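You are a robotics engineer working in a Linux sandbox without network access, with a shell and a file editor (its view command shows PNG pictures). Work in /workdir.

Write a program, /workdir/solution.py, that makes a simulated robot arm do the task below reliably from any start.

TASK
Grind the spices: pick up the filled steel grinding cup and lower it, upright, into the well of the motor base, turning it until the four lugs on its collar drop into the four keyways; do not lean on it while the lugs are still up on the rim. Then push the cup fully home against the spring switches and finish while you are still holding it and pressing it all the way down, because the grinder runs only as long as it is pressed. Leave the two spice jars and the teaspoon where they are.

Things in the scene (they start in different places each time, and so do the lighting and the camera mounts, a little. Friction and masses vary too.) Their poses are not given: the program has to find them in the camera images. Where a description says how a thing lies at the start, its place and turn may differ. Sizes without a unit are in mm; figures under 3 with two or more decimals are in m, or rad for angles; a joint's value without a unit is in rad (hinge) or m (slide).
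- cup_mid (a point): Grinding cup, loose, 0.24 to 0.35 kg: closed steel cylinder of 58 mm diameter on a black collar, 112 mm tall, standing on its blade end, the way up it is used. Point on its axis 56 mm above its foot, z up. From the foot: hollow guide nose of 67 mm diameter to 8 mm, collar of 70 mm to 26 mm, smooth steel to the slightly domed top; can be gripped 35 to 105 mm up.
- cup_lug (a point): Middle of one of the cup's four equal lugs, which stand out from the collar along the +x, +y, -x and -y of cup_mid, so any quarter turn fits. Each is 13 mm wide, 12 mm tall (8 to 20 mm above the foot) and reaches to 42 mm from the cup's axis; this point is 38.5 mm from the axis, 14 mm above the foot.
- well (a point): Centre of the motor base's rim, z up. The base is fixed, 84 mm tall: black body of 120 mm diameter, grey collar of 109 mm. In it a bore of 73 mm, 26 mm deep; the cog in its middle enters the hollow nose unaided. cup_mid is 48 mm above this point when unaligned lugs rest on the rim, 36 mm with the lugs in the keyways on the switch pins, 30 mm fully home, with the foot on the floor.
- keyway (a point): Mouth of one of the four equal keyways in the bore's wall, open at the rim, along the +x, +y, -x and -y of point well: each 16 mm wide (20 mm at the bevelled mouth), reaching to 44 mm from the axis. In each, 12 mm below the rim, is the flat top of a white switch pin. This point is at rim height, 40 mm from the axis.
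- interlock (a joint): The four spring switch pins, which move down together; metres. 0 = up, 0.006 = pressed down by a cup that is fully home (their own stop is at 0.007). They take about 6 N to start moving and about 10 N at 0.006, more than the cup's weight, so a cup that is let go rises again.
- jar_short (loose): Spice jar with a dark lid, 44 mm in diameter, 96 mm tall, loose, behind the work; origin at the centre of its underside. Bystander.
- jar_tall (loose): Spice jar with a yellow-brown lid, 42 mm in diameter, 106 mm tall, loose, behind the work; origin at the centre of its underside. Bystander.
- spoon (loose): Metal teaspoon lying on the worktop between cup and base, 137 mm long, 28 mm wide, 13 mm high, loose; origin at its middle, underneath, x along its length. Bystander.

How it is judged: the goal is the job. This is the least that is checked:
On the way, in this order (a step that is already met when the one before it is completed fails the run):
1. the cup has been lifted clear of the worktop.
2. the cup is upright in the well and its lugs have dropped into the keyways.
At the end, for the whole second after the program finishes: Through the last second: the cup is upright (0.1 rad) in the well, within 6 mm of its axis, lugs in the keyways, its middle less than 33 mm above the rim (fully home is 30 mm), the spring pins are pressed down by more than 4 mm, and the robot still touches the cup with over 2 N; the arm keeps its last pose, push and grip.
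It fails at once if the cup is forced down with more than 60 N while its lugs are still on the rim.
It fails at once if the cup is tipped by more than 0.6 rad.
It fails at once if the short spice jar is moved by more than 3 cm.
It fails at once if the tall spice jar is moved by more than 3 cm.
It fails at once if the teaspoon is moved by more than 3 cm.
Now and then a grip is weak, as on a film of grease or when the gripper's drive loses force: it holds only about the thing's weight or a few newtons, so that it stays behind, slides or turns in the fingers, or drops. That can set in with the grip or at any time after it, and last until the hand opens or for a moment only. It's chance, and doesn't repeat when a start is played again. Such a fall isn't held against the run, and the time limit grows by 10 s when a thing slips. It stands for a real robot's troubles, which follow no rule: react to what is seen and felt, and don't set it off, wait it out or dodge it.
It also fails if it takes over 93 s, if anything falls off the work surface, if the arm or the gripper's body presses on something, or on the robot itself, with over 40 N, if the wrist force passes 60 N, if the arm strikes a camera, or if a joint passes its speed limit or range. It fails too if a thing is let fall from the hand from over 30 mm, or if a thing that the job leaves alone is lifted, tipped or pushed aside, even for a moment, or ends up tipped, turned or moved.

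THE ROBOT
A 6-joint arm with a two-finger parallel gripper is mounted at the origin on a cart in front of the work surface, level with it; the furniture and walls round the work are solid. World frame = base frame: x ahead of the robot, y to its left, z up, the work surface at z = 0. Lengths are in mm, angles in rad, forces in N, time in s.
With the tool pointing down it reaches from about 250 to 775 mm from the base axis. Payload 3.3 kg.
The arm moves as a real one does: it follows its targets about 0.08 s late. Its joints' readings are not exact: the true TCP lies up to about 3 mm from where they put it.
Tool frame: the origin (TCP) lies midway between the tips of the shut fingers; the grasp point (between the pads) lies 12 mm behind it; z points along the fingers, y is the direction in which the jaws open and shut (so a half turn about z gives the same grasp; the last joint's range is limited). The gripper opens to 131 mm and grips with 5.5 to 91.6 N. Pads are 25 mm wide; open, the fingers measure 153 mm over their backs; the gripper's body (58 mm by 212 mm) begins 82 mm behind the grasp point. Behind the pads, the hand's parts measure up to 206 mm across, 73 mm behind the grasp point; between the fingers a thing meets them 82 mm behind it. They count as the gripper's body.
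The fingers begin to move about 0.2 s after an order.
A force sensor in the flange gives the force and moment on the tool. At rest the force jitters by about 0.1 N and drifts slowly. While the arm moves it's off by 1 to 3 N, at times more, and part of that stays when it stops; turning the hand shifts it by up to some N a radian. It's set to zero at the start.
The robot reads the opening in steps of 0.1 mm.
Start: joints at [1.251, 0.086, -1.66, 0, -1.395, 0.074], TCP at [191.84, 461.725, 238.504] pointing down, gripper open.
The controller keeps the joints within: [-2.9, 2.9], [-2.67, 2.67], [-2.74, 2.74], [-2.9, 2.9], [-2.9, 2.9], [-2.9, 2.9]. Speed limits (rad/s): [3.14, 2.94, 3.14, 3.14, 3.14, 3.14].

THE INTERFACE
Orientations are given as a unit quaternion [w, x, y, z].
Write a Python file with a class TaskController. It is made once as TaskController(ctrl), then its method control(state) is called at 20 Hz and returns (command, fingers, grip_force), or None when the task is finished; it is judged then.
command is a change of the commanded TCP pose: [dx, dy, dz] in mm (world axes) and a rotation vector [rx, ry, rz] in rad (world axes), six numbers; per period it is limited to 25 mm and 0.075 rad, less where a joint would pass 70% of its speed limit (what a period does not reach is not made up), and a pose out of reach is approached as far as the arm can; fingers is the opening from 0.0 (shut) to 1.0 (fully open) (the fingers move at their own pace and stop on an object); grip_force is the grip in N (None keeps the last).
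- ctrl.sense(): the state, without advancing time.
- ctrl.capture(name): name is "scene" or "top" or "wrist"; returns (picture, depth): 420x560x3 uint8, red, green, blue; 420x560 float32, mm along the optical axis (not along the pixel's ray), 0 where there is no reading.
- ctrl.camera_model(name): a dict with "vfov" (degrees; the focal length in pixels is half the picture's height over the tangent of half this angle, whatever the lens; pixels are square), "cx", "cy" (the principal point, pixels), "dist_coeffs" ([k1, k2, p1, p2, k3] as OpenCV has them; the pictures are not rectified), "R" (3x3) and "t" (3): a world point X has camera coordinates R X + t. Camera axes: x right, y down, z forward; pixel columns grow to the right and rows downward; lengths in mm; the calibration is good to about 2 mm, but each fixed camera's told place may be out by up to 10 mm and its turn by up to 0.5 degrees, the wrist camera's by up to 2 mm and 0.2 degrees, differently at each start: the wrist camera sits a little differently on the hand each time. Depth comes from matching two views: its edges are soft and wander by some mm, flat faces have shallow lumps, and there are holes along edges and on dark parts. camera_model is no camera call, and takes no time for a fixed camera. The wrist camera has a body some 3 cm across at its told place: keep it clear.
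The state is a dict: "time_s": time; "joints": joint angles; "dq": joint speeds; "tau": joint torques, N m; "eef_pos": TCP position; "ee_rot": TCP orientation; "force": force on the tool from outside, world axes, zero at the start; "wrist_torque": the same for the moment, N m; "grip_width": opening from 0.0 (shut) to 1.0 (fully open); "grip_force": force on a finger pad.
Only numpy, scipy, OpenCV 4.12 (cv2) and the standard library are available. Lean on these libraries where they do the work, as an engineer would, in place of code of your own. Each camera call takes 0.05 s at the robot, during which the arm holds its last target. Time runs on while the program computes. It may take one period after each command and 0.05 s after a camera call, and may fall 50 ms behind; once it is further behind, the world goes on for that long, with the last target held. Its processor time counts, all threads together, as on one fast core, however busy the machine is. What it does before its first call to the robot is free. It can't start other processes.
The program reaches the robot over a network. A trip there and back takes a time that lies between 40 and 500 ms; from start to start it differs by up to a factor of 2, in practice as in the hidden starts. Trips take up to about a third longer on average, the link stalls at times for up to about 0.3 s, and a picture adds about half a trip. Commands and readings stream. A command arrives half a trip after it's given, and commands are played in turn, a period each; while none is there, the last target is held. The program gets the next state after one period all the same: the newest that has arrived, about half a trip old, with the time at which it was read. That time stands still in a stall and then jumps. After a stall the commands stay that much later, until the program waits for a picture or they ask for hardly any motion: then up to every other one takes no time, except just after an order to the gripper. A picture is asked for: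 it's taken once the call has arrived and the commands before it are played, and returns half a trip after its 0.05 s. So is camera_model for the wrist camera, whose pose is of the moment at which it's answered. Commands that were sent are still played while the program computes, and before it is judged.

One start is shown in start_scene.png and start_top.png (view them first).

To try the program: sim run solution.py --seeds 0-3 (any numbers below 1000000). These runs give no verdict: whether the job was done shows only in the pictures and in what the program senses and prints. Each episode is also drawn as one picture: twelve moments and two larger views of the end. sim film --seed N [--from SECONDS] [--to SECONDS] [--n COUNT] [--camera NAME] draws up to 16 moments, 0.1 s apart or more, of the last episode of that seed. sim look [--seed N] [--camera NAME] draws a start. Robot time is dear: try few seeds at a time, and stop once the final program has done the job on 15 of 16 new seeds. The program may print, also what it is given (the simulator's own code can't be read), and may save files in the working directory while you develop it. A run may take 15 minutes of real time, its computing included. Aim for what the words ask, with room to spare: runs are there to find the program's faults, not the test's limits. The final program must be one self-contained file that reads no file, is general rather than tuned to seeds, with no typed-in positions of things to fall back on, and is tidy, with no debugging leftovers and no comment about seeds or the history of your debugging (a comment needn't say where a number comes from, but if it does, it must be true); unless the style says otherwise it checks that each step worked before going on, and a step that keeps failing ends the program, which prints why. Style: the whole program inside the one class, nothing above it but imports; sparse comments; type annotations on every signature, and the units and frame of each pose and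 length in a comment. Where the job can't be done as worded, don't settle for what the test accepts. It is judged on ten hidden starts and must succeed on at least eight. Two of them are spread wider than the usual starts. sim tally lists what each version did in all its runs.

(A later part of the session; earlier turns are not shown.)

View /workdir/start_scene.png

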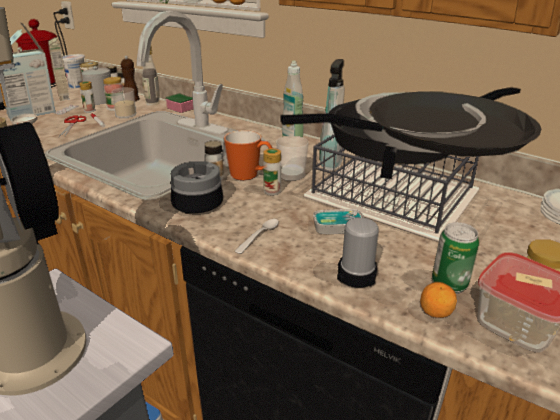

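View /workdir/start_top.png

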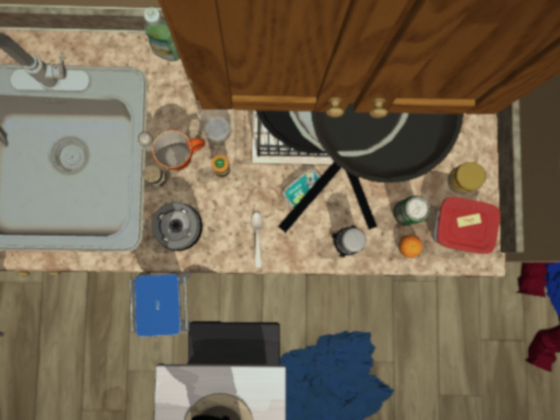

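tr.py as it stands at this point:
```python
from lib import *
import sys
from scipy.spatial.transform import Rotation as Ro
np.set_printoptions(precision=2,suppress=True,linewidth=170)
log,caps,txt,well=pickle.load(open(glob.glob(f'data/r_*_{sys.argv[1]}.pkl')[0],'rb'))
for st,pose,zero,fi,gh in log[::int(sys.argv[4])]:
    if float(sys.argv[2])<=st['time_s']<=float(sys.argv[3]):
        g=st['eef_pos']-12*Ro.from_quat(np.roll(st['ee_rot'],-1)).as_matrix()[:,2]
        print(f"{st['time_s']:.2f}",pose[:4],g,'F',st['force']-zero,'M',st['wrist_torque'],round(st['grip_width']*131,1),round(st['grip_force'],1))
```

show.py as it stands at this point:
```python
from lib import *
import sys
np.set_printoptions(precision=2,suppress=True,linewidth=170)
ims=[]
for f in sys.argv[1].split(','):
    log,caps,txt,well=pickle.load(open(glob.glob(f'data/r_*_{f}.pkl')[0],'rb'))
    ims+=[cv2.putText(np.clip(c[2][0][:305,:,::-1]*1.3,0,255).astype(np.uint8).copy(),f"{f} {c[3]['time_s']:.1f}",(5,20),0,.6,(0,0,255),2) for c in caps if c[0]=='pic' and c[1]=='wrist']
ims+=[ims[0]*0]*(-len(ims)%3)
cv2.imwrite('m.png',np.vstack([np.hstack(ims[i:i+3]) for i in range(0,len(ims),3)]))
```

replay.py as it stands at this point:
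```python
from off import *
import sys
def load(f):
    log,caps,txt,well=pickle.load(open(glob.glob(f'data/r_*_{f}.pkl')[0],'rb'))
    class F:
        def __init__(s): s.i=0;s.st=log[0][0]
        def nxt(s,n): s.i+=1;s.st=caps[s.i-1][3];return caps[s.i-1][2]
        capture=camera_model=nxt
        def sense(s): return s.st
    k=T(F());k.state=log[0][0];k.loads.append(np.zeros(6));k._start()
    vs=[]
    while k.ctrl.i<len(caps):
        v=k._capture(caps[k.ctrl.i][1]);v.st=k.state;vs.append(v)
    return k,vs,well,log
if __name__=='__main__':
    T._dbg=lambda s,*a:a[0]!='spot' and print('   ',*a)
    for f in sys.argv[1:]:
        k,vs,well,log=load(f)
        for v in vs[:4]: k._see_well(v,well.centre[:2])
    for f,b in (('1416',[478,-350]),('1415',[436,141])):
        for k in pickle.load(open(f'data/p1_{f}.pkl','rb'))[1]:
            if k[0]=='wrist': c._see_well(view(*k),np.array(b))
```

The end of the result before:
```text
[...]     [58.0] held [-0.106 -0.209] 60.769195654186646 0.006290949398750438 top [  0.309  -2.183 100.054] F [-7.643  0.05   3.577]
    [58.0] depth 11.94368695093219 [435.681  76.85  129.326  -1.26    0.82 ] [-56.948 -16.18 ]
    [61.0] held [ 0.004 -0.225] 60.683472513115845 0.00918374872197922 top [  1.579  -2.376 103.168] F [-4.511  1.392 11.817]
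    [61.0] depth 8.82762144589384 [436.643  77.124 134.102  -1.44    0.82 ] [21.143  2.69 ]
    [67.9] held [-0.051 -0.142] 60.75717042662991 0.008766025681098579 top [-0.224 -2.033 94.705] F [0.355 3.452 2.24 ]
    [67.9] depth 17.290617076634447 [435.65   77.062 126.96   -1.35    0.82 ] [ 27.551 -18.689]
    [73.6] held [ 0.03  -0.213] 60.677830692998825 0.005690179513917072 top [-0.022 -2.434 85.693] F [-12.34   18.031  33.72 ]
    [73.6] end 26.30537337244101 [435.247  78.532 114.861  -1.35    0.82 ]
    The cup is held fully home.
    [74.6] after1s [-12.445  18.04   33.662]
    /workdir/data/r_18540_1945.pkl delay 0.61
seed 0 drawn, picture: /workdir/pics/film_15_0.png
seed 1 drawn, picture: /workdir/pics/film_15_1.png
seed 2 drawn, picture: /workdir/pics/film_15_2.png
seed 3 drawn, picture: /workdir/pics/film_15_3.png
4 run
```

```bash
cd /workdir; python3 tr.py 1941 61 92 14 | cut -c1-105; echo; python3 tr.py 1945 30 49 8| cut -c1-105; echo; python3 tr.py 1943 38 45 4| cut -c1-105; python3 show.py 1941,1942
```

```bash
cd /workdir; python3 - <<'E'
from replay import *
T._dbg=lambda s,*a:None
rows=[]
for f in ('1941','1942','1943','1945'):
    k,vs,well,log=load(f);r=[]
    for v in (vs[4],vs[5],vs[7]):
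        r.append(cv2.resize(v.rgb[150:310,200:390,::-1],None,fx=2.2,fy=2.2,interpolation=2))
    v=vs[5];z=cm(v.points[...,2]-v.st['eef_pos'][2],20,70);z[~v.solid]//=3
    r.append(cv2.resize(z[150:310,200:390],None,fx=2.2,fy=2.2,interpolation=0));rows.append(np.hstack(r))
cv2.imwrite('m2.png',np.vstack(rows))
E
```

View /workdir/m2.png

```text


Traceback (most recent call last):
  File "/workdir/tr.py", line 9, in <module>
    print(f"{st['time_s']:.2f}",pose[:4],g,'F',st['force']-zero,'M',st['wrist_torque'],round(st['grip_width']*131,1),round(st['grip_force'],1))
                                               ~~~~~~~~~~~^~~~~
ValueError: operands could not be broadcast together with shapes (3,) (6,) 
Traceback (most recent call last):
  File "/workdir/tr.py", line 9, in <module>
    print(f"{st['time_s']:.2f}",pose[:4],g,'F',st['force']-zero,'M',st['wrist_torque'],round(st['grip_width']*131,1),round(st['grip_force'],1))
                                               ~~~~~~~~~~~^~~~~
ValueError: operands could not be broadcast together with shapes (3,) (6,) 
Traceback (most recent call last):
  File "/workdir/tr.py", line 9, in <module>
    print(f"{st['time_s']:.2f}",pose[:4],g,'F',st['force']-zero,'M',st['wrist_torque'],round(st['grip_width']*131,1),round(st['grip_force'],1))
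                                               ~~~~~~~~~~~^~~~~
ValueError: operands could not be broadcast together with shapes (3,) (6,)
```

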